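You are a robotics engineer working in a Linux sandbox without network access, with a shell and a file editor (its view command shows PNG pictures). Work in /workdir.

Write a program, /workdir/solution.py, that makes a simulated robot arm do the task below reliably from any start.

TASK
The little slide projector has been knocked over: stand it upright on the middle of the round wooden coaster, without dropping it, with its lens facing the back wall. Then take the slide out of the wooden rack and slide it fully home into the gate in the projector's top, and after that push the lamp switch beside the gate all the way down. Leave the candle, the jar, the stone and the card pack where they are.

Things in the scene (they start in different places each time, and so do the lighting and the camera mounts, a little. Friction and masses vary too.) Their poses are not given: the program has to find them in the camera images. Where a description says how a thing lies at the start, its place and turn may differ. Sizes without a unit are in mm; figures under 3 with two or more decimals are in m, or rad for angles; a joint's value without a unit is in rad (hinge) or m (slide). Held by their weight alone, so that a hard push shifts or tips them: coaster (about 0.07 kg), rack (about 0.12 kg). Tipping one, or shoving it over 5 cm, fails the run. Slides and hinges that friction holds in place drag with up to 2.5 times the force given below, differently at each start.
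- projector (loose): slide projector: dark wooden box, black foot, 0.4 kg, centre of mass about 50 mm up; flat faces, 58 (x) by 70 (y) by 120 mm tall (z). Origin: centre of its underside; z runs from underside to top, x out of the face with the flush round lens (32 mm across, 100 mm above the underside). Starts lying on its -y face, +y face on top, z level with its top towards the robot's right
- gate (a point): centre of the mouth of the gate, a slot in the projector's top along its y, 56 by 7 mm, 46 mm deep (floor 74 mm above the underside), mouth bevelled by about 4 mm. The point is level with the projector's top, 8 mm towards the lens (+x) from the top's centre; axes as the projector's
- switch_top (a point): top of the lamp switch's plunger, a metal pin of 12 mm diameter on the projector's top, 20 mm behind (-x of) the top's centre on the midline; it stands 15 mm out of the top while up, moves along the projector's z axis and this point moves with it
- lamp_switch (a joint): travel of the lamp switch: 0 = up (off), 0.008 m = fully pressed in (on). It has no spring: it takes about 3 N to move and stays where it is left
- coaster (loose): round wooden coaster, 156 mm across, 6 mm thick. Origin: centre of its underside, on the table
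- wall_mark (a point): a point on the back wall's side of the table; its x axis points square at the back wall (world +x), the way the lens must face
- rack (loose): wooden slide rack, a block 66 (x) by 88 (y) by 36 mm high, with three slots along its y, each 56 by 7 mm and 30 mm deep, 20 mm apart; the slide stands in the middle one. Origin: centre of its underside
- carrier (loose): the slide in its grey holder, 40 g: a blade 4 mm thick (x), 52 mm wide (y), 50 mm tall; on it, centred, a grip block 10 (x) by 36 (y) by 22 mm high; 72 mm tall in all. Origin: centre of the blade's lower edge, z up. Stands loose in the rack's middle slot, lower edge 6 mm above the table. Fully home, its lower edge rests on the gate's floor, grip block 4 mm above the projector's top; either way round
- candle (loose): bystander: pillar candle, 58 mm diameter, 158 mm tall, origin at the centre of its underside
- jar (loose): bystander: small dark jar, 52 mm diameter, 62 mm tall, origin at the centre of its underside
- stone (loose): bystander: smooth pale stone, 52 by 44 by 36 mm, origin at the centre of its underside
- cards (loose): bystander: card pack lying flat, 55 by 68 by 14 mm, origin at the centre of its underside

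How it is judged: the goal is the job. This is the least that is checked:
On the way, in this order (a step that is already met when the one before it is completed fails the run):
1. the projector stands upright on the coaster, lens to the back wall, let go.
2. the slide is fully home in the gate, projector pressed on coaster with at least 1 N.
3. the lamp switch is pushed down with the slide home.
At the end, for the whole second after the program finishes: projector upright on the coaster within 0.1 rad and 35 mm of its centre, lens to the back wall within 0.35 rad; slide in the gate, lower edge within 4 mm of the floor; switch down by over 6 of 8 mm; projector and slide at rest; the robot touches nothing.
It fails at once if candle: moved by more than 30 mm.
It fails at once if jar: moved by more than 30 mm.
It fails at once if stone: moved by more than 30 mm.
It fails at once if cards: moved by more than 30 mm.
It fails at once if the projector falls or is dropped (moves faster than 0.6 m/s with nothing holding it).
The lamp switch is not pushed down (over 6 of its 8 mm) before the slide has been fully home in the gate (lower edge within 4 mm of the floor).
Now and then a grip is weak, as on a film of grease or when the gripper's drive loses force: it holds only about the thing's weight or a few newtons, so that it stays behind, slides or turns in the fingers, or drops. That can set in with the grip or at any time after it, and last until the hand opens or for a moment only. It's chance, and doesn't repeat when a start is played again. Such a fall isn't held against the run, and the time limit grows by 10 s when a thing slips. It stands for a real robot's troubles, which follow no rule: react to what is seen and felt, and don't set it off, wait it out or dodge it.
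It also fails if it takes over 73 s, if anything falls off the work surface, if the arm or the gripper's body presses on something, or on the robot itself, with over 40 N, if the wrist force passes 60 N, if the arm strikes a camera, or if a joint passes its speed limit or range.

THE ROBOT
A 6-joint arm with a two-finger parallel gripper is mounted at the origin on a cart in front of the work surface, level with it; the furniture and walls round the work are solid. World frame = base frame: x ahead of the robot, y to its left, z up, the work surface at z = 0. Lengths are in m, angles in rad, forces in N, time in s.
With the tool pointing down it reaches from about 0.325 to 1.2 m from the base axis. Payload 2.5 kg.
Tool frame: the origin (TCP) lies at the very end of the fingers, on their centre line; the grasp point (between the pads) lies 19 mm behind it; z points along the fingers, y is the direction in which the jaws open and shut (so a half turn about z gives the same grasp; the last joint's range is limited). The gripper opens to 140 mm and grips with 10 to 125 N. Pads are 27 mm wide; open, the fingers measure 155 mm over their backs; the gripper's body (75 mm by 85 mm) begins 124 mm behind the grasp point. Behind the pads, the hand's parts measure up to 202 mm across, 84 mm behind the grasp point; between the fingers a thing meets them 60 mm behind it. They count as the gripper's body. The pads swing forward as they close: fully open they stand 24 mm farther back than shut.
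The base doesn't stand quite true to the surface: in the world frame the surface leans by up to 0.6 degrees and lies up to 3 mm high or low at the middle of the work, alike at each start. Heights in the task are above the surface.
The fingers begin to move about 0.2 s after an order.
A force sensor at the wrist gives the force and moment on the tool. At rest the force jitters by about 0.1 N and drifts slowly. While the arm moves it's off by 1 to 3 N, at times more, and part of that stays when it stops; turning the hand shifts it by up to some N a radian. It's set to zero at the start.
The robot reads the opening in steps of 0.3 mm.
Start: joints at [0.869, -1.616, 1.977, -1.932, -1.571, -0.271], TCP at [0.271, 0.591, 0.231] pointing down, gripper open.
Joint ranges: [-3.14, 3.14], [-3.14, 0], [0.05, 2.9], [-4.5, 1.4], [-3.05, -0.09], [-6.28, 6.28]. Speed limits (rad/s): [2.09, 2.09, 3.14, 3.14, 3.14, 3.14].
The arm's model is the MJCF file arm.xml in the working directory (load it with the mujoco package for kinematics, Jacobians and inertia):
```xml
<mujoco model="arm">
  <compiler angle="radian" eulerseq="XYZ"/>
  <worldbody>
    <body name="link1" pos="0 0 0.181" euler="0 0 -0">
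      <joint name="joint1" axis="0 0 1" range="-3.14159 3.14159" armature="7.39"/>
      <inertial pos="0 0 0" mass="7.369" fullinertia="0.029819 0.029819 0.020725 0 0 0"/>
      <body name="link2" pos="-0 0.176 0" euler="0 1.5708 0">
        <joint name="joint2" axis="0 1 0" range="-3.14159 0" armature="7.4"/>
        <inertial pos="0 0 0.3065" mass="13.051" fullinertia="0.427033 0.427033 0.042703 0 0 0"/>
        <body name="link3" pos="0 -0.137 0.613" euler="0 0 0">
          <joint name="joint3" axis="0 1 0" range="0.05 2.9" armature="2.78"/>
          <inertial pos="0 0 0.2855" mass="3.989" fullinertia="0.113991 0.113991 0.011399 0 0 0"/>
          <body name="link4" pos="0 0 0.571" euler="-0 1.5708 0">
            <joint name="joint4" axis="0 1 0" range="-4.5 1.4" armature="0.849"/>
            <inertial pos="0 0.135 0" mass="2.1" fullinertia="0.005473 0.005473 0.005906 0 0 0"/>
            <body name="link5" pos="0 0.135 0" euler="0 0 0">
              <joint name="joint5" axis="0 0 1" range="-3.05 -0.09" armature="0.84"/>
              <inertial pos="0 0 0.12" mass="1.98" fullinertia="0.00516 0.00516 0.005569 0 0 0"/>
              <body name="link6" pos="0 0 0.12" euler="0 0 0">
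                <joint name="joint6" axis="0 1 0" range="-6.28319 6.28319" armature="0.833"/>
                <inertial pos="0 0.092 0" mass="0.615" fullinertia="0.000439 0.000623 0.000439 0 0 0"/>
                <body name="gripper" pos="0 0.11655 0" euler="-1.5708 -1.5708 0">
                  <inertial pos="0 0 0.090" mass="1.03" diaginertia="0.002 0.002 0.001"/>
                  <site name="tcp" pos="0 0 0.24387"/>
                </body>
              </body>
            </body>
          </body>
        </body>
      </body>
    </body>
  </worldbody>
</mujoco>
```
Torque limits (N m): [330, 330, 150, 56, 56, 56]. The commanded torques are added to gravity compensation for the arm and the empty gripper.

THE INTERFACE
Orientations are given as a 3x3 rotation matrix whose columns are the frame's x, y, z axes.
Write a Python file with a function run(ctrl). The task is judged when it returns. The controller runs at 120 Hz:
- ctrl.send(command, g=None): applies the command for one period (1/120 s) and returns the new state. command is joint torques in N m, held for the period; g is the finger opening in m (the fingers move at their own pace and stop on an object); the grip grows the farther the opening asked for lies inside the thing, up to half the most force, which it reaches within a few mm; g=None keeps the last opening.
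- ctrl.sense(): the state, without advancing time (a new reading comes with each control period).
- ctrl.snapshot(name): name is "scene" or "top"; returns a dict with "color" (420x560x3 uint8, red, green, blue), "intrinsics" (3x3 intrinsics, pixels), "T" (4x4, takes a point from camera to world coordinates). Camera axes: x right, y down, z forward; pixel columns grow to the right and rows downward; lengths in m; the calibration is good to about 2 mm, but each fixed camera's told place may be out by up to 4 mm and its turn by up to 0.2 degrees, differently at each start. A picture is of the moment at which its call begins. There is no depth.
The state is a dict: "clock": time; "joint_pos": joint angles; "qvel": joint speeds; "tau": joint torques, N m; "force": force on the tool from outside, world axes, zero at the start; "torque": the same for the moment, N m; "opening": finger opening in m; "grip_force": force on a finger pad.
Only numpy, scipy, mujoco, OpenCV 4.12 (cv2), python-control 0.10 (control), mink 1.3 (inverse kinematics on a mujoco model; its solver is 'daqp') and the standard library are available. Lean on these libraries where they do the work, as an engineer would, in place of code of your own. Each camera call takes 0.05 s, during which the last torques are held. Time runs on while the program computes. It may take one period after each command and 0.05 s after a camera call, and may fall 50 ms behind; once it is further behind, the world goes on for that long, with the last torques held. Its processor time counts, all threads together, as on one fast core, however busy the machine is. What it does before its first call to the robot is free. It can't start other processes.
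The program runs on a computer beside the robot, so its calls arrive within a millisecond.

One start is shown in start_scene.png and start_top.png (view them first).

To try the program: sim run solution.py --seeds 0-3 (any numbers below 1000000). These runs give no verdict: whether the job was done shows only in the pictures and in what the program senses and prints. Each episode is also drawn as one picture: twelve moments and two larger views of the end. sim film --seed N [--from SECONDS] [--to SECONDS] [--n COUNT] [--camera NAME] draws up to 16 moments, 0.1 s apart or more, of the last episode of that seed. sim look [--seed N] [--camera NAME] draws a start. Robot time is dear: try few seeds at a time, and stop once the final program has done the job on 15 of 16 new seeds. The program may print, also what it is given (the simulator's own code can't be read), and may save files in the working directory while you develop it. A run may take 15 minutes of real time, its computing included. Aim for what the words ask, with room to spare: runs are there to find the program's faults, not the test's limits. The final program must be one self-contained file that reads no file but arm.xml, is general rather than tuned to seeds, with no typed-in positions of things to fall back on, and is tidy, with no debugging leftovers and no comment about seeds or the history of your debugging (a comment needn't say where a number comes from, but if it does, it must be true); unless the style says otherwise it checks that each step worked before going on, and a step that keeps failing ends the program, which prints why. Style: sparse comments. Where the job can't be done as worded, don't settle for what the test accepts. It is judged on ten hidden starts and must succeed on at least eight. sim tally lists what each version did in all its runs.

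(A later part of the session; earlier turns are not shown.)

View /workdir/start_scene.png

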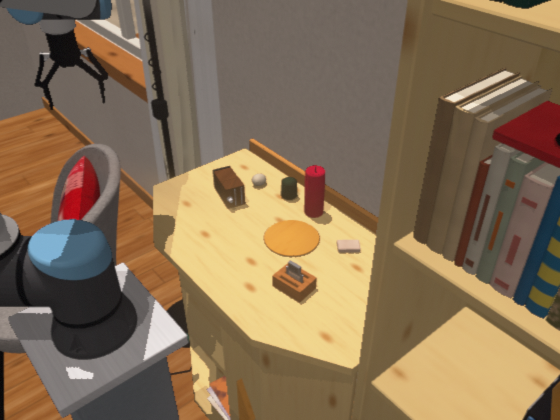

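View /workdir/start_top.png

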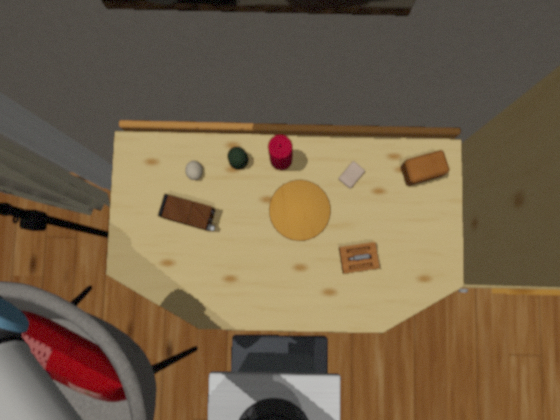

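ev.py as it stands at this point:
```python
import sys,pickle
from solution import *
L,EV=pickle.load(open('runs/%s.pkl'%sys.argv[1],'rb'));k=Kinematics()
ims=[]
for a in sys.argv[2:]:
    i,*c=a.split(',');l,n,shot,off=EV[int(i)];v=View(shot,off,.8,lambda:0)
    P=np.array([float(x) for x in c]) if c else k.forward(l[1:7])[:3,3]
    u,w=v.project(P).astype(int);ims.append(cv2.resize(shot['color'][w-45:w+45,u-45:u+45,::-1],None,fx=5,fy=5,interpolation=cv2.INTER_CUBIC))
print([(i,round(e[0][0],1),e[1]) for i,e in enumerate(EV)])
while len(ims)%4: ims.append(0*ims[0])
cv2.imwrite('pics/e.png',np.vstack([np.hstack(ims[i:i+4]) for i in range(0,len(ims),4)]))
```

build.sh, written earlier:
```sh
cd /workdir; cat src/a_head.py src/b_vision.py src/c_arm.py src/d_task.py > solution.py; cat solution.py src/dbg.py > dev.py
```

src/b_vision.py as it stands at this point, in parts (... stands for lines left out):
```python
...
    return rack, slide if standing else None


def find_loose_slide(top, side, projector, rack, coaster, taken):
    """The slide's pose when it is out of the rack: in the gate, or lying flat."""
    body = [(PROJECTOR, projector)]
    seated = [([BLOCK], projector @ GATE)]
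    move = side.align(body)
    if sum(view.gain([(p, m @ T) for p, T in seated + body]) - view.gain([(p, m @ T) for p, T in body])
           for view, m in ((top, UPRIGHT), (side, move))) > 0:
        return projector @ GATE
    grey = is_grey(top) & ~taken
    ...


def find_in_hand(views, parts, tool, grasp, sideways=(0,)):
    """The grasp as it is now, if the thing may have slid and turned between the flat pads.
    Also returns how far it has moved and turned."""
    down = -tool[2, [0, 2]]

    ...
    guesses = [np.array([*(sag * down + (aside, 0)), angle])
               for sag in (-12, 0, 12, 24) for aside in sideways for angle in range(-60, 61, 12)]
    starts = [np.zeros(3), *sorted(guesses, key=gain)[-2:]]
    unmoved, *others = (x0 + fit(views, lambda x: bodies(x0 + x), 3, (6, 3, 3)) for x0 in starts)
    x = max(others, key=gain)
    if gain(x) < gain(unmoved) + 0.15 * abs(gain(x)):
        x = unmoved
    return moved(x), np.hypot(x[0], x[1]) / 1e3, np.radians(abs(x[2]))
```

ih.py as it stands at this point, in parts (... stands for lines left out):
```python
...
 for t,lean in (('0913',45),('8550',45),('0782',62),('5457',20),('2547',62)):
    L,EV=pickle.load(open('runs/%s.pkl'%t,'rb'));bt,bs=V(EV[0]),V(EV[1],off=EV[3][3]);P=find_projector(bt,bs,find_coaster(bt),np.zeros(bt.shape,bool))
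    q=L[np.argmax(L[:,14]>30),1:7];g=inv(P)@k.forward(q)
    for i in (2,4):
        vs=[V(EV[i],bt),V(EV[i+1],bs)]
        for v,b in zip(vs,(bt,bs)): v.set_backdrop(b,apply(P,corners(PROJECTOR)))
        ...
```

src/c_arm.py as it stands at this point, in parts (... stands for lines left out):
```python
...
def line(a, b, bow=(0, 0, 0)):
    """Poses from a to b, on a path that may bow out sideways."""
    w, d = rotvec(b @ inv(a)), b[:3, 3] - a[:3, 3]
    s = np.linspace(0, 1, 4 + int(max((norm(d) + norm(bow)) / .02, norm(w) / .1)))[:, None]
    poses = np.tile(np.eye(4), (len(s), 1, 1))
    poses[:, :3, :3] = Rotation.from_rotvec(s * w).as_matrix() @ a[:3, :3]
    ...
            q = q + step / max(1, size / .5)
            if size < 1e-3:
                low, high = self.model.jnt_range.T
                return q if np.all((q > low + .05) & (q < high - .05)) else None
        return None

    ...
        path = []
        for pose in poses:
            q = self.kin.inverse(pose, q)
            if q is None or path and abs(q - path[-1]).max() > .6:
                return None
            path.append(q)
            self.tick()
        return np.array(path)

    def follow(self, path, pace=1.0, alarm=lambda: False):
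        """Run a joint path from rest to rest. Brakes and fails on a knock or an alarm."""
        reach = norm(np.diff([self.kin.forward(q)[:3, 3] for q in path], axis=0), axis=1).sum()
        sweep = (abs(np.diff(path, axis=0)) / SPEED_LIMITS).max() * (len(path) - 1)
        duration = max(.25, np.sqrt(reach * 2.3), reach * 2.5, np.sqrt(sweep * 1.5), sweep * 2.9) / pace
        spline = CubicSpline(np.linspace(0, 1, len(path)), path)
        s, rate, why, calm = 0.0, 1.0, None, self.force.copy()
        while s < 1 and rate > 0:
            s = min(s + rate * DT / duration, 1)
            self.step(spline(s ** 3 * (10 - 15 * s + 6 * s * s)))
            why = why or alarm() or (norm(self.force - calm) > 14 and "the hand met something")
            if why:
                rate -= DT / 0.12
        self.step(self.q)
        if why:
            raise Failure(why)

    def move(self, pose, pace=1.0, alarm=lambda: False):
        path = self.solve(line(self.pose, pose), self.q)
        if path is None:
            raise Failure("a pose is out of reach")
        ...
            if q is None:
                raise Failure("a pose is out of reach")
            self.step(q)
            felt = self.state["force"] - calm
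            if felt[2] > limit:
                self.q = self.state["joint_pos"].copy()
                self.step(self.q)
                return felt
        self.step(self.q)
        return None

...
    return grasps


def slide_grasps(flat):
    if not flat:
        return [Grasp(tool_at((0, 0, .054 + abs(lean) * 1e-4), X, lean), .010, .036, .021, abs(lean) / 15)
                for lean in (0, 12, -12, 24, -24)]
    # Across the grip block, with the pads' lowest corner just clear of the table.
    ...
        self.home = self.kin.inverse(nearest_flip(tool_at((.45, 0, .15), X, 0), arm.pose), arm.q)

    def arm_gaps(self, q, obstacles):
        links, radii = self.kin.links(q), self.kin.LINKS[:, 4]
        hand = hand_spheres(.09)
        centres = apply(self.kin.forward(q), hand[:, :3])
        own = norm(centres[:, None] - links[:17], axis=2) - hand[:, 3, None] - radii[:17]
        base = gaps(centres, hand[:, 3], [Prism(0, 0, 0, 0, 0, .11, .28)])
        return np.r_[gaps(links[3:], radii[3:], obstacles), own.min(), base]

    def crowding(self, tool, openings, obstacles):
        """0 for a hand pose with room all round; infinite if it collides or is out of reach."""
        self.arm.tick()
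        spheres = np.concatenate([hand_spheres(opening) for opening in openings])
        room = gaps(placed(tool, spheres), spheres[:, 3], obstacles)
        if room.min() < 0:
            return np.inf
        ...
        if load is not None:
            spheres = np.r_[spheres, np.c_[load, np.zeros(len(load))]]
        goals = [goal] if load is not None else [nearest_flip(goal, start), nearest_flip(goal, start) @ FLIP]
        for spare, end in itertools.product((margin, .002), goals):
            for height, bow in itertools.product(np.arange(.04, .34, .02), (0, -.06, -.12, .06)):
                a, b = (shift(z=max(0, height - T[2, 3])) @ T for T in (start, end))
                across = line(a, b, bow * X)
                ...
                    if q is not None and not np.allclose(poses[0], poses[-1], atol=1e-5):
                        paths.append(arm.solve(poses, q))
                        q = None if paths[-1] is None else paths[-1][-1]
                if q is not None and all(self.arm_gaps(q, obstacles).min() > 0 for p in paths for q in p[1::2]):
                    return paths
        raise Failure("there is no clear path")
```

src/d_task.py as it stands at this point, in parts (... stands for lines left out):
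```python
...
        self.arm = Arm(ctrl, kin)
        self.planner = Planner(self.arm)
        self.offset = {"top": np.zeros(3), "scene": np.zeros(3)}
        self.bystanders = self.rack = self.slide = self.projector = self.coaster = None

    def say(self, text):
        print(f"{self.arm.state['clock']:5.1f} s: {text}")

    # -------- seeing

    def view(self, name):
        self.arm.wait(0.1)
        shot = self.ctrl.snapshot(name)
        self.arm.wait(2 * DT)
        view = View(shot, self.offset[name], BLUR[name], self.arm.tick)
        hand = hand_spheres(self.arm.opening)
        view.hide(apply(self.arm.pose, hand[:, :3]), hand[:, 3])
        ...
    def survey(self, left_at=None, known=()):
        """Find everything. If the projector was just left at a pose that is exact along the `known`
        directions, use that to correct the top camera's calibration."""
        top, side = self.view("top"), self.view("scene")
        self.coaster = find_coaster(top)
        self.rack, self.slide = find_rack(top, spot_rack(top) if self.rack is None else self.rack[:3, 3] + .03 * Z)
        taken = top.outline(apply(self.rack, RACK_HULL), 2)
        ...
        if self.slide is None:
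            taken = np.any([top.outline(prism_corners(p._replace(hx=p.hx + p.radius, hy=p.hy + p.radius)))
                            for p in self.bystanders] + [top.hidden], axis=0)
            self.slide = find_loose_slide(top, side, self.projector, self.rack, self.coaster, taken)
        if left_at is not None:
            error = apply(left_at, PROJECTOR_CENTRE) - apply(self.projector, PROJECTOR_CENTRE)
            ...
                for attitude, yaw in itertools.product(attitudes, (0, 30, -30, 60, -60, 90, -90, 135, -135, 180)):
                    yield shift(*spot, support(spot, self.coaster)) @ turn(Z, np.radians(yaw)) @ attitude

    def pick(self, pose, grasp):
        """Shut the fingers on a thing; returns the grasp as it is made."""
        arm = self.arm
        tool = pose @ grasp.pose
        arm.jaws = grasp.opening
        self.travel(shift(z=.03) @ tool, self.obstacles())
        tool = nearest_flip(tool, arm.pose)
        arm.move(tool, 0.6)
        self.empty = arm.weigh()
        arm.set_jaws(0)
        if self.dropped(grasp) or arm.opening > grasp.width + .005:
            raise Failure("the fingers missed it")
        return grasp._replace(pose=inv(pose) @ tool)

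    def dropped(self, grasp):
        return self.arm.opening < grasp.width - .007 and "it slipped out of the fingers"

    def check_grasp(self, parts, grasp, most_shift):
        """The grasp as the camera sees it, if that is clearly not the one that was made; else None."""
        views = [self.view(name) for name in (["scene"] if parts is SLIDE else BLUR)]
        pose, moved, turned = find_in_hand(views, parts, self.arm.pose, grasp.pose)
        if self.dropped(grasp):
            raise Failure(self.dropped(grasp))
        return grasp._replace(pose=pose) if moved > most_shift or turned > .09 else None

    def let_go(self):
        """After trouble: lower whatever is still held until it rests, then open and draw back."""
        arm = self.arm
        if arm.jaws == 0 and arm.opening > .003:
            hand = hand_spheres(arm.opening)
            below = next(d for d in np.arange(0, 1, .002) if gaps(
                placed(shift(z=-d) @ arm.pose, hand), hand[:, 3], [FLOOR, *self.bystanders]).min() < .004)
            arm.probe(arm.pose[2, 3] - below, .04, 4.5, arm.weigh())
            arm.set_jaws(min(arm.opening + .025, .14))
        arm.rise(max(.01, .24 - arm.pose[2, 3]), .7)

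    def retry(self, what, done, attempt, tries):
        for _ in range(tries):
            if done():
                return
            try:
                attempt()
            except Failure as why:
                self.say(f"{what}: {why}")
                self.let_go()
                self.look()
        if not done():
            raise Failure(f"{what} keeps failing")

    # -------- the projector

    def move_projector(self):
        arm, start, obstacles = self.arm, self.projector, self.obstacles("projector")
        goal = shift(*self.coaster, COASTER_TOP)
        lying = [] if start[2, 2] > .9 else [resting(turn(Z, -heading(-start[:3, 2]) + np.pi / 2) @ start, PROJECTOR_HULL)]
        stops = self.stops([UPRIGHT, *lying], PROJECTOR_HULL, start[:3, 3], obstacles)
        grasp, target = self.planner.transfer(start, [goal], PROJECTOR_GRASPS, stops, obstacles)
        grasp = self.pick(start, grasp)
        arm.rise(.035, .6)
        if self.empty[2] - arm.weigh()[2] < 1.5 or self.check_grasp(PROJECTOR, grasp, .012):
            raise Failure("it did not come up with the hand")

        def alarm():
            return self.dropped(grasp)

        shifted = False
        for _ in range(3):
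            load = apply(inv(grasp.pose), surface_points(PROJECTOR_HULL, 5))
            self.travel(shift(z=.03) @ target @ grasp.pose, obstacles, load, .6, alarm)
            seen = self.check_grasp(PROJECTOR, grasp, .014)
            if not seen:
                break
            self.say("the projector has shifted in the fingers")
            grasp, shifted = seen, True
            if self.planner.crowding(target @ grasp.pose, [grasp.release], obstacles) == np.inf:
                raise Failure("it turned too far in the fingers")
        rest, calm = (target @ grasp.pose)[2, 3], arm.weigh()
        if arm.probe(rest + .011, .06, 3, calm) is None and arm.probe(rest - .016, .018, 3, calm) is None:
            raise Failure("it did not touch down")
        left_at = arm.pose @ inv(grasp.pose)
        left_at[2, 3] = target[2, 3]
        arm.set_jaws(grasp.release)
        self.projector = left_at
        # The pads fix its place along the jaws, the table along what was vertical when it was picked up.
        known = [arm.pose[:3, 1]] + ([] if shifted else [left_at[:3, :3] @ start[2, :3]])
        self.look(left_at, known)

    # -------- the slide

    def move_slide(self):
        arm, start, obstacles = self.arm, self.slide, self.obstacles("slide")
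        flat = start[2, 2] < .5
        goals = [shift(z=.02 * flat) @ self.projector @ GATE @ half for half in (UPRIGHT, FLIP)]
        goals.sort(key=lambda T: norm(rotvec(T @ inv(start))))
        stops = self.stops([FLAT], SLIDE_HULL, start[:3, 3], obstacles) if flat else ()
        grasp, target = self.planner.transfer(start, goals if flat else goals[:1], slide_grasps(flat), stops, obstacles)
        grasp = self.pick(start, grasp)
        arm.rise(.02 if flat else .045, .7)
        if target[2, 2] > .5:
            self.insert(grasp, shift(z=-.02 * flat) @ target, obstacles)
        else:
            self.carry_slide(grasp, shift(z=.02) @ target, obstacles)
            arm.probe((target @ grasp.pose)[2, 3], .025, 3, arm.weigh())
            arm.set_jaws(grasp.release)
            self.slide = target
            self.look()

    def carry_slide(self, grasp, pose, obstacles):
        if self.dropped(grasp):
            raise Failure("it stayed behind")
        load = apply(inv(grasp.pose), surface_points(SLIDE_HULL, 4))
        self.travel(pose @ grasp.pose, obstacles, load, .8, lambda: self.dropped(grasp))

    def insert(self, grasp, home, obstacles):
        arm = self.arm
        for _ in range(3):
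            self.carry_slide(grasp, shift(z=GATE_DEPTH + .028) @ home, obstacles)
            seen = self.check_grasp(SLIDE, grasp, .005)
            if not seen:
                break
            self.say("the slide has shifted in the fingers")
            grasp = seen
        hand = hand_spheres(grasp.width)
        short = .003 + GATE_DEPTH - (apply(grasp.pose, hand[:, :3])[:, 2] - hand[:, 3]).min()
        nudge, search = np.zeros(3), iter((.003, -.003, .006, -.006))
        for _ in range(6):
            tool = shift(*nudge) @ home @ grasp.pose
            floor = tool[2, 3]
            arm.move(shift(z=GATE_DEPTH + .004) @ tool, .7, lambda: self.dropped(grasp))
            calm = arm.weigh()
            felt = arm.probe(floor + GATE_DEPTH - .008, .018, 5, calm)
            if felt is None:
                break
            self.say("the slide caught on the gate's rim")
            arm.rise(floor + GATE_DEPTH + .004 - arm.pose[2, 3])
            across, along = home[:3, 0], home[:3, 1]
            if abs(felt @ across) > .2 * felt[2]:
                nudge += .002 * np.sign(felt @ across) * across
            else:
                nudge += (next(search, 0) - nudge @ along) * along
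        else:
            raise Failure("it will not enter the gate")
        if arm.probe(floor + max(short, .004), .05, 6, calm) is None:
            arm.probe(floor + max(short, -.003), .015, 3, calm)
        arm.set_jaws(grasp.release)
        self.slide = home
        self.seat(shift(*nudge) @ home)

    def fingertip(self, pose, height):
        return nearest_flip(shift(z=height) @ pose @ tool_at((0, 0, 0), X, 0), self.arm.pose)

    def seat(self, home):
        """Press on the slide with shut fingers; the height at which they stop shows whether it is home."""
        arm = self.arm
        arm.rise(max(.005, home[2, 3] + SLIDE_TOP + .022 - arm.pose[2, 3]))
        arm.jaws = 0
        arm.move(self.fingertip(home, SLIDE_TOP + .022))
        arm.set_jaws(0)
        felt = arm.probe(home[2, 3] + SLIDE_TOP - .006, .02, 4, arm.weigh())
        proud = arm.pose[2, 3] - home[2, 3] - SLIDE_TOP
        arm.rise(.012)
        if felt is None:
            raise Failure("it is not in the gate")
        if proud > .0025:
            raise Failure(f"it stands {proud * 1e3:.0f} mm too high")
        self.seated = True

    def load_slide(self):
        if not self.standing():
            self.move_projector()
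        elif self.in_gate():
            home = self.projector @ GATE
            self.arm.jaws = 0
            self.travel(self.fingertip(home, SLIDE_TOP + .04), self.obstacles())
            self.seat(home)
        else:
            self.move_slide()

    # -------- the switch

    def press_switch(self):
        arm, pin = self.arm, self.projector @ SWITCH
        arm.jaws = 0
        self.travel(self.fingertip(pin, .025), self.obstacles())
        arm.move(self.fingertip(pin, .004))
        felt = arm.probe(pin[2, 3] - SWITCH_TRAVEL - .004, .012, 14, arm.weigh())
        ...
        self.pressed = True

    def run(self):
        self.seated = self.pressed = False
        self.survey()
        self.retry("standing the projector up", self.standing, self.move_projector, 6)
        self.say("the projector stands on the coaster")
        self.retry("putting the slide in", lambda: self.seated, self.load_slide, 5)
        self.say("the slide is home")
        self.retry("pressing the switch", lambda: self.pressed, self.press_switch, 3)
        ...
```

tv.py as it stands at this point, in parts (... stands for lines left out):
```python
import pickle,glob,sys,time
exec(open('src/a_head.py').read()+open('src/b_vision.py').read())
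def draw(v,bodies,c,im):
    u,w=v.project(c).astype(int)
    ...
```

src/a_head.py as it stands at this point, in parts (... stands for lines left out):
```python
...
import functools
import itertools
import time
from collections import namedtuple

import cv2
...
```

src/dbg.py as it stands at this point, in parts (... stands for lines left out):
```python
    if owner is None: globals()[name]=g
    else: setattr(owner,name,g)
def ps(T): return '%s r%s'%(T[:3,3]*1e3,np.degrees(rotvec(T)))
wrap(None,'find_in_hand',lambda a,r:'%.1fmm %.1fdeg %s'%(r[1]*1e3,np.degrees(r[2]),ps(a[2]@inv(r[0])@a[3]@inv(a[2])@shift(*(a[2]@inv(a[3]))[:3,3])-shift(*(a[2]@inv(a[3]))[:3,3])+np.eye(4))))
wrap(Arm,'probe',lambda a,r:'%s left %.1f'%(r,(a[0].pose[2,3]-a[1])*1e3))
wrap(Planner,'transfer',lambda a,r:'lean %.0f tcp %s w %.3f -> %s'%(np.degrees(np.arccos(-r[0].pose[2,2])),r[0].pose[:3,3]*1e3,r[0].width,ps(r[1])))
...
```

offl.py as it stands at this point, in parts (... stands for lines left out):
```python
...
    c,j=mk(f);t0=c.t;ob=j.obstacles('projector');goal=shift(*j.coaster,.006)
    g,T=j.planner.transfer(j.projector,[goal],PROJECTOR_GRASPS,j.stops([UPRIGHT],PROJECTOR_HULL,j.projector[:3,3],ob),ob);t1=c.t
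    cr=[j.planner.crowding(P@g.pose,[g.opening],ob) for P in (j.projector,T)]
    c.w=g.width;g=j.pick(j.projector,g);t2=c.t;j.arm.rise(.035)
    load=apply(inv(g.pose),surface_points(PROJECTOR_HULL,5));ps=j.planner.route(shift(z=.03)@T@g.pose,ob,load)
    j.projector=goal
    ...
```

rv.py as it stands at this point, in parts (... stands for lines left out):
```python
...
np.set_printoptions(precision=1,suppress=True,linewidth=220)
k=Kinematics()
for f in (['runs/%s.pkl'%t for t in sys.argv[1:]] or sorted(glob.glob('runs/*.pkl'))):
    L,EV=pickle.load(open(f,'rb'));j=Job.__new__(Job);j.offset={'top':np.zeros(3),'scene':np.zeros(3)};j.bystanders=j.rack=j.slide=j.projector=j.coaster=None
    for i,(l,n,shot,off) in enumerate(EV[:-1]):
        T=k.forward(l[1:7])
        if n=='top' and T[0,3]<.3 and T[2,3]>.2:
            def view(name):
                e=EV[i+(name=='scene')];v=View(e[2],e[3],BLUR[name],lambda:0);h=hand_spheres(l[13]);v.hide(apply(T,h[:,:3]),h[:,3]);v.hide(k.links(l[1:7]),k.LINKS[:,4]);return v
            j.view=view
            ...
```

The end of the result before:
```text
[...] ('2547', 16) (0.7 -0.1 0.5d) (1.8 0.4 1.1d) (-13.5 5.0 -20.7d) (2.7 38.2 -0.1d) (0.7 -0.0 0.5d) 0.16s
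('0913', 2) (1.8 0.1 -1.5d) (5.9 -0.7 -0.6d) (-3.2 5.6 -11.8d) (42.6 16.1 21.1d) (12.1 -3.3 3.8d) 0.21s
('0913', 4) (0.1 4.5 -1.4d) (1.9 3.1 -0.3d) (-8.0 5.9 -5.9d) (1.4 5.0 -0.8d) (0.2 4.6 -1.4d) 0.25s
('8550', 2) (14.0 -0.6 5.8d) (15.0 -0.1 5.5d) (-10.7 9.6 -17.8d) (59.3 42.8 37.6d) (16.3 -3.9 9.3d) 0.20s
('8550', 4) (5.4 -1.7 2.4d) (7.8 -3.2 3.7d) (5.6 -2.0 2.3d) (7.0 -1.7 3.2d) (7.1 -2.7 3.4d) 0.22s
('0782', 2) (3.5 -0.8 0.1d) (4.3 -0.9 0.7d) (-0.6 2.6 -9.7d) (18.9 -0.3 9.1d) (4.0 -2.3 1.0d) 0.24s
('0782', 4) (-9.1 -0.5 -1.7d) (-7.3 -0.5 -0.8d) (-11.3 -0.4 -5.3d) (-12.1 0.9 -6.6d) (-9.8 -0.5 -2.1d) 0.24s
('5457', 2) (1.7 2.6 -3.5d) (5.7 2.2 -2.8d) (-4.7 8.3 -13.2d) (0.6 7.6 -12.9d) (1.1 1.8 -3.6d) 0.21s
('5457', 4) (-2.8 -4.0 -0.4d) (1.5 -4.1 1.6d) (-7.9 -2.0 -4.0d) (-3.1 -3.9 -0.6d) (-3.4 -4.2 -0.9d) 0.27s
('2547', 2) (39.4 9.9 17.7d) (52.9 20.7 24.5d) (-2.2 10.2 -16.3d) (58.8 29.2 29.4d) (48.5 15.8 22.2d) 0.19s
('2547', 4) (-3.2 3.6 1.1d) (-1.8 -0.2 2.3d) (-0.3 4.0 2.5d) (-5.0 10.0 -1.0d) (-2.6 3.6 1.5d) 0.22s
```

```bash
cd /workdir; sed -i 's/lambda x: bodies(x0 + x), 3, (6, 3, 3))/lambda x: bodies(x0 + x), 3, (7, 5, 4, 3, 3))/; s/max_nfev=3/max_nfev=4/; s/gain(unmoved) + 0.15/gain(unmoved) + 0.08/' src/b_vision.py; sh build.sh; sed -i 's/for i in (2,4)/for i in (4,)/' ih.py; OMP_NUM_THREADS=1 python ih.py; python ev.py 2547 16
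```

View /workdir/pics/e.png

```text
('0913', 8) (0.8 0.1 0.3d) (0.8 0.1 0.1d) (-0.7 -0.0 -0.1d) (0.5 -0.0 0.4d) (0.7 0.0 0.5d) 0.21s
('8550', 8) (0.3 0.2 0.1d) (0.3 0.2 0.1d) (0.3 0.2 0.0d) (0.3 0.2 0.1d) (0.3 0.2 0.1d) 0.19s
('8550', 9) (0.9 -1.8 -0.9d) (0.9 -1.8 -0.9d) (0.8 -1.8 -1.0d) (0.9 -1.8 -0.9d) (-0.3 -1.9 -2.6d) 0.24s
('8550', 10) (0.4 -1.8 -1.7d) (0.5 -1.8 -1.7d) (0.4 -1.8 -1.8d) (0.5 -1.8 -1.7d) (-1.3 -0.9 -5.0d) 0.28s
('0782', 8) (-0.3 1.3 0.3d) (-0.3 1.3 0.3d) (-0.3 1.3 0.3d) (-0.3 1.3 0.3d) (-0.3 1.3 0.3d) 0.24s
('0782', 9) (-0.4 0.8 -0.2d) (-0.4 0.8 -0.2d) (-0.5 0.8 -0.3d) (-0.4 0.8 -0.2d) (-0.4 0.8 -0.2d) 0.21s
('0782', 10) (-0.7 0.9 -0.2d) (-0.7 0.9 -0.2d) (-0.7 0.9 -0.2d) (-0.7 0.9 -0.2d) (-0.9 0.8 -0.5d) 0.23s
('5457', 8) (1.6 -0.8 1.1d) (1.6 -0.8 1.1d) (-0.5 -1.1 -2.5d) (1.6 -0.8 1.1d) (1.6 -0.8 1.1d) 0.23s
('2547', 16) (0.7 -0.1 0.5d) (0.7 -0.0 0.5d) (0.3 3.1 -0.5d) (2.3 38.1 -0.4d) (0.7 -0.0 0.5d) 0.22s
('0913', 4) (0.1 4.6 -1.4d) (0.2 4.5 -1.3d) (-0.0 4.6 -1.4d) (4.2 4.7 0.8d) (0.1 4.6 -1.4d) 0.39s
('8550', 4) (5.6 -2.0 2.5d) (6.4 -2.5 2.9d) (5.0 -1.6 1.7d) (7.4 -2.6 3.5d) (6.1 -2.3 2.8d) 0.39s
('0782', 4) (-10.0 -0.5 -2.1d) (-9.9 -0.5 -2.1d) (-10.2 -0.4 -2.3d) (-4.8 -0.1 0.4d) (-9.9 -0.5 -2.1d) 0.40s
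('5457', 4) (-3.9 -4.0 -0.9d) (-1.6 -4.0 0.1d) (-4.2 -3.9 -1.1d) (2.8 -4.2 2.2d) (-3.8 -4.0 -0.9d) 0.35s
('2547', 4) (-3.5 3.5 1.0d) (-3.5 3.4 1.0d) (-3.9 3.4 0.8d) (-3.4 3.5 1.1d) (-3.5 3.5 1.0d) 0.42s
[(0, np.float64(0.1), 'top'), (1, np.float64(0.3), 'scene'), (2, np.float64(5.0), 'top'), (3, np.float64(5.2), 'scene'), (4, np.float64(12.6), 'top'), (5, np.float64(12.7), 'scene'), (6, np.float64(18.5), 'top'), (7, np.float64(18.7), 'scene'), (8, np.float64(23.0), 'top'), (9, np.float64(23.2), 'scene'), (10, np.float64(25.0), 'top'), (11, np.float64(25.2), 'scene'), (12, np.float64(29.5), 'top'), (13, np.float64(29.7), 'scene'), (14, np.float64(37.6), 'top'), (15, np.float64(37.8), 'scene'), (16, np.float64(44.2), 'scene'), (17, np.float64(54.1), 'top'), (18, np.float64(54.2), 'scene')]
```

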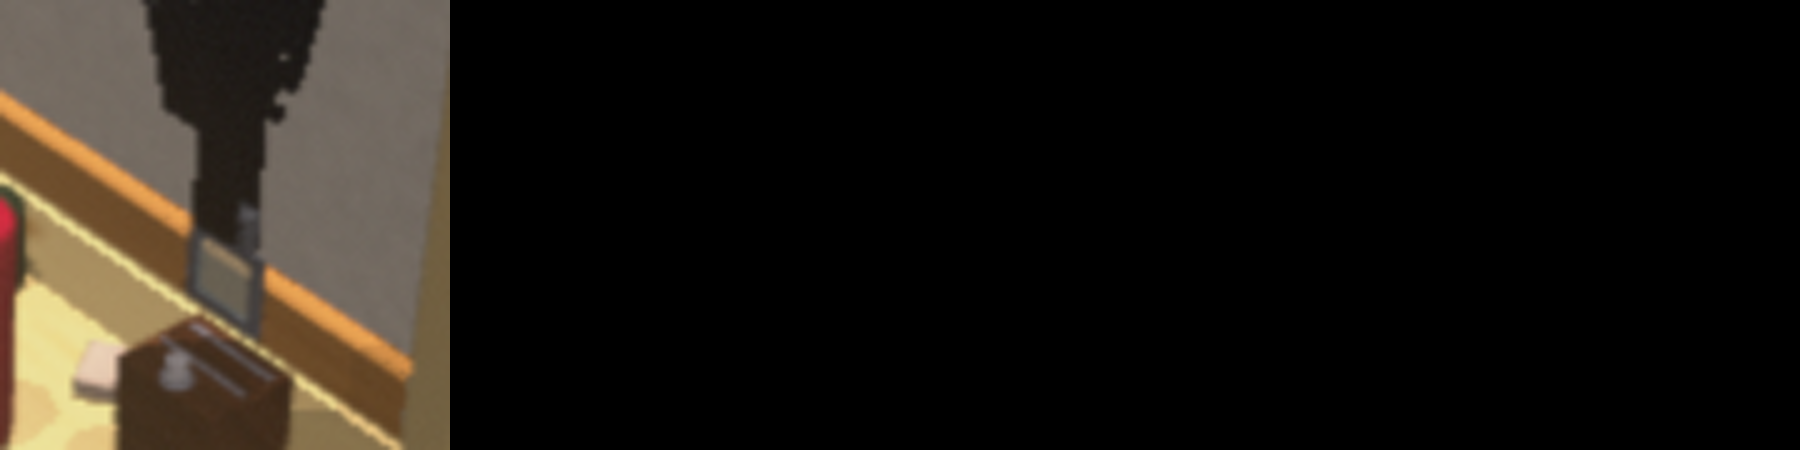

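```bash
cd /workdir; python - <<'E'
s=open('src/b_vision.py').read()
s=s.replace('''between the flat pads.
    Also returns how far it has moved and turned."""''','''between the flat pads."""''')
s=s.replace("    return moved(x), np.hypot(x[0], x[1]) / 1e3, np.radians(abs(x[2]))","    return moved(x)")
s=s.replace("def find_loose_slide(top, side, projector, rack, coaster, taken):","def find_loose_slide(top, side, projector, rack, coaster, taken, maybe_in_gate):")
s=s.replace('''    if sum(view.gain([(p, m @ T) for p, T in seated + body]) - view.gain([(p, m @ T) for p, T in body])
           for view, m in ((top, UPRIGHT), (side, move))) > 0:''','''    support_for_gate = sum(view.gain([(p, m @ T) for p, T in seated + body]) - view.gain([(p, m @ T) for p, T in body])
                           for view, m in ((top, UPRIGHT), (side, move)))
    if maybe_in_gate and support_for_gate > 0:'''.replace("support_for_gate","better"))
open('src/b_vision.py','w').write(s)

s=open('src/c_arm.py').read()
s=s.replace("""                return q if np.all((q > low + .05) & (q < high - .05)) else None""","""                return q if np.all((q > low + .05) & (q < high - .05)) and np.sin(q[4]) < -.25 else None""")
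s=s.replace("abs(q - path[-1]).max() > .6","abs(q - path[-1]).max() > .35")
s=s.replace("norm(w) / .1)))","norm(w) / .07)))")
a=s.index("    def follow(");b=s.index("    def move(")
s=s[:a]+'''    def follow(self, path, pace=1.0, alarm=lambda: False):
        """Run a joint path from rest to rest. Brakes and fails on a knock or an alarm."""
        reach = norm(np.diff([self.kin.forward(q)[:3, 3] for q in path], axis=0), axis=1)
        sweep = norm(np.diff(path, axis=0) / SPEED_LIMITS, 4, axis=1)
        knots = np.r_[0, np.cumsum(np.maximum(2.4 * reach, 2.5 * sweep) + 1e-6)]
        duration = max(.25, np.sqrt(.85 * knots[-1]), knots[-1]) / pace
        spline = CubicSpline(knots / knots[-1], path)
        s, rate, why, calm = 0.0, 1.0, None, norm(self.force)
        while s < 1 and rate > 0:
            s = min(s + rate * DT / duration, 1)
            self.step(spline(s ** 3 * (10 - 15 * s + 6 * s * s)))
            why = why or alarm() or (norm(self.force) > calm + 12 and "the hand met something")
            if why:
                rate -= DT / 0.15
        self.step(self.q)
        if why:
            raise Failure(why)

'''+s[b:]
s=s.replace("""            felt = self.state["force"] - calm
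            if felt[2] > limit:
                self.q = self.state["joint_pos"].copy()
                self.step(self.q)
                return felt
""","""            if self.state["force"][2] - calm[2] > limit:
                v, self.speed, felt = 0.0, np.zeros(6), -calm
                for _ in range(8):  # a contact lasts, a rattle does not
                    self.step(q)
                    felt = felt + self.state["force"] / 8
                if felt[2] > 0.7 * limit:
                    self.q = self.state["joint_pos"].copy()
                    return felt
""")
s=s.replace("""itertools.product(np.arange(.04, .34, .02), (0, -.06, -.12, .06)):""","""detours:""")
s=s.replace("""        for spare, end in""","""        detours = sorted(itertools.product(np.arange(.04, .34, .02), (0, -.06, -.12, .06)),
                         key=lambda d: d[0] + .5 * abs(d[1]))
        for spare, end in""")
s=s.replace("for p in paths for q in p[1::2])","for p in paths for q in p[1:])")
s=s.replace("""        links, radii = self.kin.links(q), self.kin.LINKS[:, 4]
""","""        self.arm.tick()
        links, radii = self.kin.links(q), self.kin.LINKS[:, 4]
""")
s=s.replace("gaps(links[3:], radii[3:], obstacles)","gaps(links[3:], radii[3:] + .004, obstacles)")
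s=s.replace("def slide_grasps(flat):\n    if not flat:","def slide_grasps(flat, opening=.036):\n    if not flat:").replace(".010, .036, .021, abs",".010, opening, .021, abs")
open('src/c_arm.py','w').write(s)

s=open('src/d_task.py').read()
s=s.replace("""        self.bystanders = self.rack = self.slide = self.projector = self.coaster = None
""","""        self.surveyed = {}
        self.bystanders = self.rack = self.slide = self.projector = self.coaster = None
        self.proud = None  # how far above home the slide's top was last felt
        self.pressed = False
""")
s=s.replace("def view(self, name):","def view(self, name, earlier=None):").replace("BLUR[name], self.arm.tick)","BLUR[name], self.arm.tick, earlier)")
s=s.replace("""        top, side = self.view("top"), self.view("scene")
""","""        self.surveyed = {name: self.view(name) for name in BLUR}
        top, side = self.surveyed.values()
""")
s=s.replace("""            self.slide = find_loose_slide(top, side, self.projector, self.rack, self.coaster, taken)""","""            self.slide = find_loose_slide(top, side, self.projector, self.rack, self.coaster, taken,
                                          self.proud is None or self.proud > -.002)""")
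a=s.index("    def pick(");b=s.index("    def fingertip(")
s=s[:a]+'''    def pick(self, pose, grasp):
        """Shut the fingers on a thing; returns the grasp as it is made, and the force on the empty hand."""
        arm = self.arm
        tool = pose @ grasp.pose
        arm.jaws = grasp.opening
        self.travel(shift(z=.03) @ tool, self.obstacles())
        tool = nearest_flip(tool, arm.pose)
        arm.move(tool, 0.6)
        empty = arm.weigh()
        arm.set_jaws(0)
        if self.dropped(grasp) or arm.opening > grasp.width + .005:
            raise Failure("the fingers missed it")
        return grasp._replace(pose=inv(pose) @ tool), empty

    def dropped(self, grasp):
        return self.arm.opening < grasp.width - .007 and "it slipped out of the fingers"

    def check_grasp(self, parts, origin, grasp, most_shift, most_turn):
        """The grasp as the cameras see it, if that is clearly not the one that was made; else None."""
        views = []
        for name in ["scene"] if parts is SLIDE else BLUR:
            views.append(self.view(name, self.surveyed[name]))
            views[-1].set_backdrop(self.surveyed[name], apply(origin, corners(parts)))
        seen = find_in_hand(views, parts, self.arm.pose, grasp.pose, (-12, 0, 12) if parts is SLIDE else (0,))
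        if self.dropped(grasp):
            raise Failure(self.dropped(grasp))
        change = grasp.pose @ inv(seen)
        if norm(change[:3, 3]) < most_shift and norm(rotvec(change)) < most_turn:
            return None
        self.say("it has shifted in the fingers")
        return grasp._replace(pose=seen)

    def let_go(self):
        """After trouble: lower whatever is still held until it rests, then open and draw back."""
        arm = self.arm
        calm = arm.weigh()
        if arm.jaws == 0 and arm.opening > .003:
            hand = hand_spheres(arm.opening)
            fixed = self.obstacles("projector" if arm.opening > .045 else "slide")
            below = next(d for d in np.arange(0, 1, .002)
                         if gaps(placed(shift(z=-d) @ arm.pose, hand), hand[:, 3], fixed).min() < .004)
            arm.probe(arm.pose[2, 3] - below, .04, 3, calm)
            arm.set_jaws(min(1.3 * arm.opening + .013, .14))
        arm.rise(max(.01, .19 - arm.pose[2, 3]))

    def retry(self, what, done, attempt, tries):
        trouble = False
        for left in range(tries, -1, -1):
            try:
                if trouble:
                    self.let_go()
                    self.look()
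                trouble = False
                if done():
                    return
                if left:
                    attempt()
            except Failure as why:
                self.say(f"{what}: {why}")
                trouble = True
        raise Failure(f"{what} keeps failing")

    # -------- the projector

    def move_projector(self):
        arm, start, obstacles = self.arm, self.projector, self.obstacles("projector")
        attitudes = [UPRIGHT]
        if start[2, 2] < .9:
            attitudes.append(resting(turn(Z, -np.pi / 2 - heading(start[:3, 2])) @ start, PROJECTOR_HULL))
        grasp, target = self.planner.transfer(start, [shift(*self.coaster, COASTER_TOP)], PROJECTOR_GRASPS,
                                              self.stops(attitudes, PROJECTOR_HULL, start[:3, 3], obstacles), obstacles)
        grasp, empty = self.pick(start, grasp)
        arm.rise(max(.03, .11 - arm.pose[2, 3] + .019 * arm.pose[2, 2]), .7)  # clear even if it swings down
        weight = empty[2] - arm.weigh()[2]
        if weight < 2:
            raise Failure("it did not come up with the hand")
        recent = deque([weight] * 24, 24)

        def alarm():
            recent.append(empty[2] - arm.state["force"][2])
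            return self.dropped(grasp) or (np.mean(recent) < .2 * weight and "the hand lost its weight")

        shifted = False
        for _ in range(3):
            load = apply(inv(grasp.pose), surface_points(PROJECTOR_HULL, 5))
            self.travel(shift(z=.032) @ target @ grasp.pose, obstacles, load, .6, alarm)
            seen = self.check_grasp(PROJECTOR, start, grasp, .018, .11)
            if not seen:
                break
            grasp, shifted = seen, True
            if self.planner.crowding(target @ grasp.pose, [grasp.release], obstacles) == np.inf:
                raise Failure("it turned too far in the fingers")
        rest, calm = (target @ grasp.pose)[2, 3], arm.weigh()
        if arm.probe(rest + .011, .05, 3, calm) is None and arm.probe(rest - .02, .015, 3, calm) is None:
            raise Failure("it did not touch down")
        left_at = arm.pose @ inv(grasp.pose)
        left_at[2, 3] = target[2, 3]
        arm.set_jaws(grasp.release)
        self.projector = left_at
        # The pads fix its place along the jaws, the table along what was vertical when it was picked up.
        known = [arm.pose[:3, 1]] + ([] if shifted else [left_at[:3, :3] @ start[2, :3]])
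        self.look(left_at, known)

    # -------- the slide

    def move_slide(self, start, opening=.036):
        arm, obstacles, flat = self.arm, self.obstacles("slide"), start[2, 2] < .5
        clear = shift(z=.02 * flat)  # a grasp across the block cannot go all the way in
        goals = sorted((clear @ self.projector @ GATE @ half for half in (UPRIGHT, FLIP)),
                       key=lambda T: norm(rotvec(T @ inv(start))))
        stops = self.stops([FLAT], SLIDE_HULL, start[:3, 3], obstacles) if flat else ()
        grasp, target = self.planner.transfer(start, goals[:1 + flat], slide_grasps(flat, opening), stops, obstacles)
        grasp, _ = self.pick(start, grasp)
        self.proud = None
        arm.rise(.02 if flat else .048, .7)
        if self.dropped(grasp):
            raise Failure("it stayed behind")
        if target[2, 2] > .5:
            self.insert(start, grasp, inv(clear) @ target, obstacles)
        else:
            self.carry_slide(grasp, shift(z=.02) @ target, obstacles)
            arm.probe((target @ grasp.pose)[2, 3], .025, 3, arm.weigh())
            arm.set_jaws(grasp.release)
            self.slide = target
            self.look()

    def carry_slide(self, grasp, pose, obstacles):
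        load = apply(inv(grasp.pose), surface_points(SLIDE_HULL, 4))
        self.travel(pose @ grasp.pose, obstacles, load, .8, lambda: self.dropped(grasp))

    def aim(self, start, grasp, home, obstacles):
        """Bring the slide above the gate; returns the grasp, corrected if the slide has shifted."""
        for _ in range(3):
            self.carry_slide(grasp, shift(z=GATE_DEPTH + .028) @ home, obstacles)
            seen = self.check_grasp(SLIDE, start, grasp, .004, .07)
            if not seen:
                break
            grasp = seen
        return grasp

    def insert(self, start, grasp, home, obstacles):
        arm, across, along = self.arm, home[:3, 0], home[:3, 1]
        grasp = self.aim(start, grasp, home, obstacles)
        nudge, search = np.zeros(3), iter((.003, -.003, .006, -.006))
        for attempt in range(6):
            tool = shift(*nudge) @ home @ grasp.pose
            floor = tool[2, 3]
            arm.move(shift(z=GATE_DEPTH + .004) @ tool, .7, lambda: self.dropped(grasp))
            calm = arm.weigh()
            felt = arm.probe(floor + GATE_DEPTH - .008, .015, 4, calm)
            if felt is None:
                break
            self.say("the slide caught on the gate's rim")
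            arm.rise(floor + GATE_DEPTH + (.004 if attempt else .028) - arm.pose[2, 3])
            if not attempt:
                grasp = self.aim(start, grasp, home, obstacles)
            if abs(felt @ across) > .3 * felt[2]:
                nudge += .002 * np.sign(felt @ across) * across
            elif attempt:
                nudge += (next(search, 0) - nudge @ along) * along
        else:
            raise Failure("it will not enter the gate")
        hand = hand_spheres(grasp.width)
        short = .003 + GATE_DEPTH - (apply(grasp.pose, hand[:, :3])[:, 2] - hand[:, 3]).min()
        if arm.probe(floor + max(short, .004), .05, 5, calm) is None:
            arm.probe(floor + max(short, -.003), .012, 3, calm)
        arm.set_jaws(grasp.release)
        self.slide = home
        self.seat(shift(*nudge) @ home)

'''+s[b:]
a=s.index("    def seat(");b=s.index("    # -------- the switch")
s=s[:a]+'''    def seat(self, home):
        """Press on the slide with shut fingers; the height at which they stop shows whether it is home."""
        arm, top = self.arm, home[2, 3] + SLIDE_TOP
        arm.rise(max(.005, top + .04 - arm.pose[2, 3]))
        arm.jaws = 0
        arm.move(self.fingertip(home, SLIDE_TOP + .04))
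        arm.wait(.25)
        calm = arm.weigh()
        if arm.probe(top + .003, .04, 3, calm) is None:
            arm.probe(top - .004, .012, 4, calm)
        self.proud = arm.pose[2, 3] - top
        arm.rise(.014)
        if not self.seated():
            raise Failure("it is not in the gate" if self.proud < 0 else f"it stands {self.proud * 1e3:.0f} mm too high")

    def seated(self):
        return self.proud is not None and abs(self.proud) < .002

    def load_slide(self):
        home = self.projector @ GATE
        if not self.standing():
            self.move_projector()
        elif not self.in_gate():
            self.move_slide(self.slide)
        elif self.proud is not None:
            self.slide = shift(z=max(0, self.proud - .003)) @ home
            self.move_slide(self.slide, .021)
        else:
            self.arm.jaws = 0
            self.travel(self.fingertip(home, SLIDE_TOP + .04), self.obstacles())
            self.seat(home)

'''+s[b:]
s=s.replace("        self.seated = self.pressed = False\n","").replace("lambda: self.seated,","self.seated,")
open('src/d_task.py','w').write(s)
s=open('src/a_head.py').read()
s=s.replace("import namedtuple","import deque, namedtuple")
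open('src/a_head.py','w').write(s)
s=open('src/dbg.py').read()
a=s.index("wrap(None,'find_in_hand'");b=s.index("wrap(Arm")
s=s[:a]+"wrap(None,'find_in_hand',lambda a,r:ps(a[3]@inv(r)))\n"+s[b:]
open('src/dbg.py','w').write(s)
E
sed -i 's/g=j.pick(j.projector,g);/g,_=j.pick(j.projector,g);/; s/j.arm.rise(.035)/j.arm.rise(.07)/' offl.py; sed -i "s/def view(name):/def view(name,e=None):/; s/j.bystanders=j.rack/j.proud=j.bystanders=j.rack/" rv.py; sh build.sh; OMP_NUM_THREADS=1 python offl.py; python rv.py; sim run dev.py --seeds 0-2
```

```text
data/s000.pkl 0.7 0.7 3.8 lean 45 [  0.  -13.4  66.6] direct [0.4 0. ] [array([537.4,  79.8,  97.1])] slide lean 0 0.0
data/s001.pkl 0.6 0.6 3.8 lean 62 [  0.  -16.8  71.1] direct [0. 0.] [array([549.4,  37.9,  97.7])] slide lean 0 0.0
data/s002.pkl 0.5 0.6 5.2 lean 20 [ 0.  -6.3 62.7] direct [1.3 0.1] [array([474.5, 133.9, 186.7]), array([552.6,  44.1, 260. ]), array([630.6, -45.7, 172. ])] slide lean 0 0.0
data/s003.pkl 0.5 0.6 4.1 lean 45 [  0.  -13.4  66.6] direct [0. 0.] [array([480. , -55.4,  97.3])] slide lean 0 0.0
data/s004.pkl 0.6 0.7 3.6 lean 62 [  0.  -16.8  71.1] (array([ 592.6, -165.9,    6. ]), array([ 0.,  0., 60.])) [2.1 1.7] [array([585. , 163.1, 181.9]), array([596.1,  -5.6, 260. ]), array([ 607.1, -174.3,  183.5])] slide lean 0 0.0
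data/s005.pkl 0.6 0.6 3.5 lean 54 [  0.  -11.6  46.6] direct [0.4 0. ] [array([471. ,  38.1,  88. ])] slide lean 0 0.0
data/s006.pkl 0.5 0.5 4.1 lean 45 [  0.  -13.4  66.6] direct [0. 0.] [array([552.4,  51.3,  97.3])] slide lean 0 0.0
data/s007.pkl 0.6 0.6 4.3 lean 28 [ 0.  -8.9 63.2] direct [0. 0.] [array([571.6,   9.9,  97.7])] slide lean 0 0.0
data/s008.pkl 0.6 0.6 3.9 lean 45 [  0.  -13.4  66.6] direct [0. 0.] [array([463.1, 129.3,  97.1])] slide lean 0 0.0
data/s009.pkl 0.6 0.6 3.5 lean 70 [  0.  -17.9  48.5] direct [0.6 0. ] [array([557.8,  16.3,  85.8])] slide lean 0 0.0
data/s010.pkl 0.6 0.6 3.6 lean 54 [ -0.  -15.4  68.8] direct [0. 0.] [array([557. ,  22.2,  97.5])] slide lean 0 0.0
data/s011.pkl 0.6 0.6 3.9 lean 45 [  0.  -13.4  66.6] direct [0. 0.] [array([457.4,  68.8,  97.3])] slide lean 0 0.0
data/s012.pkl 0.5 0.5 4.6 lean 28 [ 0.  -8.9 63.2] direct [0. 0.] [array([514.3,  51. ,  97.7])] slide lean 0 0.0
data/s013.pkl 0.5 0.6 4.1 lean 45 [  0.  -13.4  66.6] direct [0. 0.] [array([491.1, -40.2,  97.3])] slide lean 0 0.0
runs/0782.pkl 0 0.1 P [536.7 293.3  35. ] [87.2 26.2 26.2] S [ 363.6 -289.8    6. ] [0.  0.  3.7] C [ 523.  -141.5] 4 
runs/0782.pkl 6 13.3 P [ 521.1 -136.1    6. ] [0.  0.  0.6] S [ 363.6 -289.9    6. ] [0.  0.  3.5] C [ 523. -139.] 4 
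runs/0913.pkl 0 0.1 P [479.8 156.1  35. ] [90.  2.  2.] S [ 508.4 -364.4    6. ] [ 0.   0.  -1.3] C [ 477.4 -176. ] 4 
runs/0913.pkl 6 12.8 P [ 478.3 -179.1    6. ] [0.  0.  0.3] S [ 508.4 -364.4    6. ] [ 0.   0.  -1.3] C [ 477.4 -176. ] 4 
runs/0913.pkl 9 29.6 P [ 477.7 -176.1    6. ] [0.  0.  0.4] S [ 485.7 -176.    80. ] [0.  0.  0.4] C [ 476.6 -172.9] 4 gate
runs/2547.pkl 0 0.1 P [614.9 227.6  35. ] [ 88.5 -19.5 -19.5] S [ 444.3 -351.2    6. ] [ 0.   0.  12.9] C [ 592.6 -165.9] 4 
runs/2547.pkl 6 18.5 P [ 584.6 -160.     6. ] [ 0.   0.  55.1] S [ 444.3 -351.2    6. ] [ 0.   0.  12.9] C [ 592.6 -165.9] 4 
runs/2547.pkl 12 29.5 P [ 587.5 -169.5    6. ] [ 0.   0.  -0.3] S [ 444.3 -351.2    6. ] [ 0.  0. 13.] C [ 592.6 -165.9] 4 
runs/2547.pkl 14 37.6 P [ 592.6 -169.6    6. ] [ 0.   0.  -0.3] S [ 449.7 -351.1    6. ] [ 0.   0.  12.9] C [ 597.7 -165.9] 4 
runs/2547.pkl 17 54.1 P [ 592.7 -169.7    6. ] [ 0.   0.  -0.3] S [ 600.7 -169.8   80. ] [ 0.   0.  -0.3] C [ 597.7 -165.9] 4 gate
runs/5457.pkl 0 0.1 P [502.9 189.7  35. ] [ 88.2 -21.2 -21.2] S [ 470.4 -227.8    6. ] [ 0.  0. 10.] C [630.6 -39.4] 4 
runs/5457.pkl 6 18.2 P [634.2 -38.7   6. ] [ 0.   0.  -0.7] S [ 470.4 -227.8    6. ] [ 0.   0.  10.2] C [630.6 -39.4] 4 
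runs/8550.pkl 0 0.1 P [583.9 315.7  35. ] [ 88.6 -18.8 -18.8] S [ 524.6 -344.4    6. ] [ 0.   0.  11.8] C [518.  -79.4] 4 
runs/8550.pkl 6 11.9 P [520.7 -86.    6. ] [ 0.   0.  -0.1] S [ 524.6 -344.4    6. ] [ 0.   0.  11.7] C [518.  -79.4] 4 
runs/8550.pkl 11 27.2 P [517.6 -81.2   6. ] [0.  0.  0.5] S [525.6 -81.1  80. ] [0.  0.  0.5] C [515.3 -75.3] 4 gate
runs/8550.pkl 13 32.4 P [517.4 -81.1   6. ] [0.  0.  1.1] S [525.4 -81.   80. ] [0.  0.  1.1] C [515.3 -75.3] 4 gate
runs/8550.pkl 15 37.7 P [517.6 -81.2   6. ] [0.  0.  0.5] S [525.6 -81.2  80. ] [0.  0.  0.5] C [515.3 -75.3] 4 gate
runs/8550.pkl 17 43.0 P [517.6 -81.2   6. ] [0.  0.  0.2] S [525.6 -81.2  80. ] [0.  0.  0.2] C [515.3 -75.3] 4 gate
runs/8550.pkl 19 48.3 P [517.5 -81.2   6. ] [0.  0.  0.6] S [525.5 -81.1  80. ] [0.  0.  0.6] C [515.3 -75.3] 4 gate
seed 0: ran (27.61 s)
  peaks (forces smoothed over 0.04 s; joint_speed as a share of its limit): {'wrist_N': 12.44, 'joint_speed': 0.72}
  printed:
       0.7 survey P [583.9 315.7  35. ] r[ 88.6 -18.8 -18.8] S [ 524.6 -344.4    6. ] r[ 0.   0.  11.8] C [518.  -79.4] off [0. 0. 0.] [ 2.  -2.2 -0.6]
       0.7 transfer lean 45 tcp [  0.  -13.4  66.6] w 0.058 -> [518.  -79.4   6. ] r[0. 0. 0.]
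       7.8 find_in_hand [ 0.  -1.7  2.3] r[-1. -0.  0.]
       8.6 probe None left 0.0
       9.2 probe [-0.4 -0.2  2.2] left 22.1
       11.6 survey P [518.2 -79.5   6. ] r[0. 0. 0.] S [ 522.3 -345.3    6. ] r[ 0.   0.  11.7] C [515.7 -80.3] off [-2.3 -0.9  0. ] [-0.5 -1.3 -1.8]
     11.6 s: the projector stands on the coaster
       11.6 transfer lean 0 tcp [ 0.  0. 54.] w 0.010 -> [526.2 -79.5  80. ] r[0. 0. 0.]
       16.3 find_in_hand [-0.  -0.8  0.4] r[-0.7  0.   0. ]
       17.7 probe None left 0.0
       18.5 probe None left 0.0
       19.0 probe [ 0.1 -0.1  2.8] left 3.3
       21.5 probe None left 0.0
       21.9 probe [-0.1  0.5  4.4] left 3.9
     22.2 s: the slide is home
       24.1 probe [-2.   1.  10.4] left 3.8
       26.0 survey P [518.4 -80.    6. ] r[ 0.   0.  -0.2] S [526.4 -80.1  80. ] r[ 0.   0.  -0.2] C [515.7 -80.3] off [-2.3 -0.9  0. ] [-0.7 -1.6 -2.2]
     26.0 s: the switch is down; done
    tag 8550 late []
seed 1: ran (28.77 s)
  peaks (forces smoothed over 0.04 s; joint_speed as a share of its limit): {'wrist_N': 13.12, 'joint_speed': 0.71}
  printed:
       0.6 survey P [536.7 293.3  35. ] r[87.2 26.2 26.2] S [ 363.6 -289.8    6. ] r[0.  0.  3.7] C [ 523.  -141.5] off [0. 0. 0.] [-4.9  2.6 -1.5]
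       0.6 transfer lean 62 tcp [  0.  -16.8  71.1] w 0.058 -> [ 523.  -141.5    6. ] r[0. 0. 0.]
       7.7 find_in_hand [-0.   9.9  0.8] r[2.1 0.  0. ]
       8.4 probe None left 0.0
       9.7 probe [0.3 0.4 2.2] left 15.3
       12.2 survey P [ 523.1 -141.7    6. ] r[ 0.  0. -0.] S [ 365.6 -295.3    6. ] r[0.  0.  3.6] C [ 524.9 -147. ] off [ 2.  -5.4  0. ] [-1.9  0.  -1.7]
     12.2 s: the projector stands on the coaster
       12.2 transfer lean 0 tcp [ 0.  0. 54.] w 0.010 -> [ 531.1 -141.7   80. ] r[ 0.  0. -0.]
       17.3 find_in_hand [-0.   0.2 -1. ] r[-0.3 -0.   0. ]
       18.8 probe None left 0.0
       19.5 probe None left 0.0
       19.9 probe [-0.1 -0.   2.1] left 3.3
       22.4 probe None left 0.0
       22.8 probe [0.3 0.9 4.6] left 3.9
     23.1 s: the slide is home
       25.1 probe [-2.2  1.4 11.6] left 3.8
       27.2 survey P [ 523.2 -141.6    6. ] r[0.  0.  0.5] S [ 531.2 -141.6   80. ] r[0.  0.  0.5] C [ 527.4 -147. ] off [ 2.  -5.4  0. ] [-2.  -0.3 -2. ]
     27.2 s: the switch is down; done
    tag 0782 late []
seed 2: ran (32.05 s)
  peaks (forces smoothed over 0.04 s; joint_speed as a share of its limit): {'wrist_N': 12.41, 'joint_speed': 0.7}
  printed:
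       0.6 survey P [502.9 189.7  35. ] r[ 88.2 -21.2 -21.2] S [ 470.4 -227.8    6. ] r[ 0.  0. 10.] C [630.6 -39.4] off [0. 0. 0.] [ 4.8 -3.5  0.4]
       0.6 transfer lean 20 tcp [ 0.  -6.3 62.7] w 0.058 -> [630.6 -39.4   6. ] r[0. 0. 0.]
       11.7 find_in_hand [-0.  -3.   4.7] r[-2. -0. -0.]
       12.4 probe None left 0.0
       13.3 probe [-0.1  0.3  2.7] left 20.0
       16.0 survey P [630.9 -39.6   6. ] r[ 0.  0. -0.] S [ 467.  -228.6    6. ] r[ 0.   0.  10.2] C [627.2 -40.3] off [-3.4 -0.9  0. ] [ 2.2 -3.8 -2.1]
     16.0 s: the projector stands on the coaster
       16.0 transfer lean 0 tcp [ 0.  0. 54.] w 0.010 -> [638.9 -39.6  80. ] r[ 0.  0. -0.]
       20.8 find_in_hand [-0.  -1.8  0.8] r[-0.7  0.   0. ]
       22.2 probe None left 0.0
       23.0 probe None left 0.0
       23.4 probe [-0.   0.   2.3] left 3.3
       25.8 probe None left 0.0
       26.3 probe [-0.1  0.1  3.4] left 3.9
     26.5 s: the slide is home
       28.5 probe [-1.2  0.3 11.2] left 3.7
       30.4 survey P [631.  -39.8   6. ] r[ 0.   0.  -0.4] S [639.  -39.8  80. ] r[ 0.   0.  -0.4] C [627.2 -40.3] off [-3.4 -0.9  0. ] [ 1.8 -3.8 -2.5]
     30.4 s: the switch is down; done
    tag 5457 late []
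seed 0 drawn, picture: /workdir/pics/film_24_0.png
seed 1 drawn, picture: /workdir/pics/film_24_1.png
seed 2 drawn, picture: /workdir/pics/film_24_2.png
3 run
```

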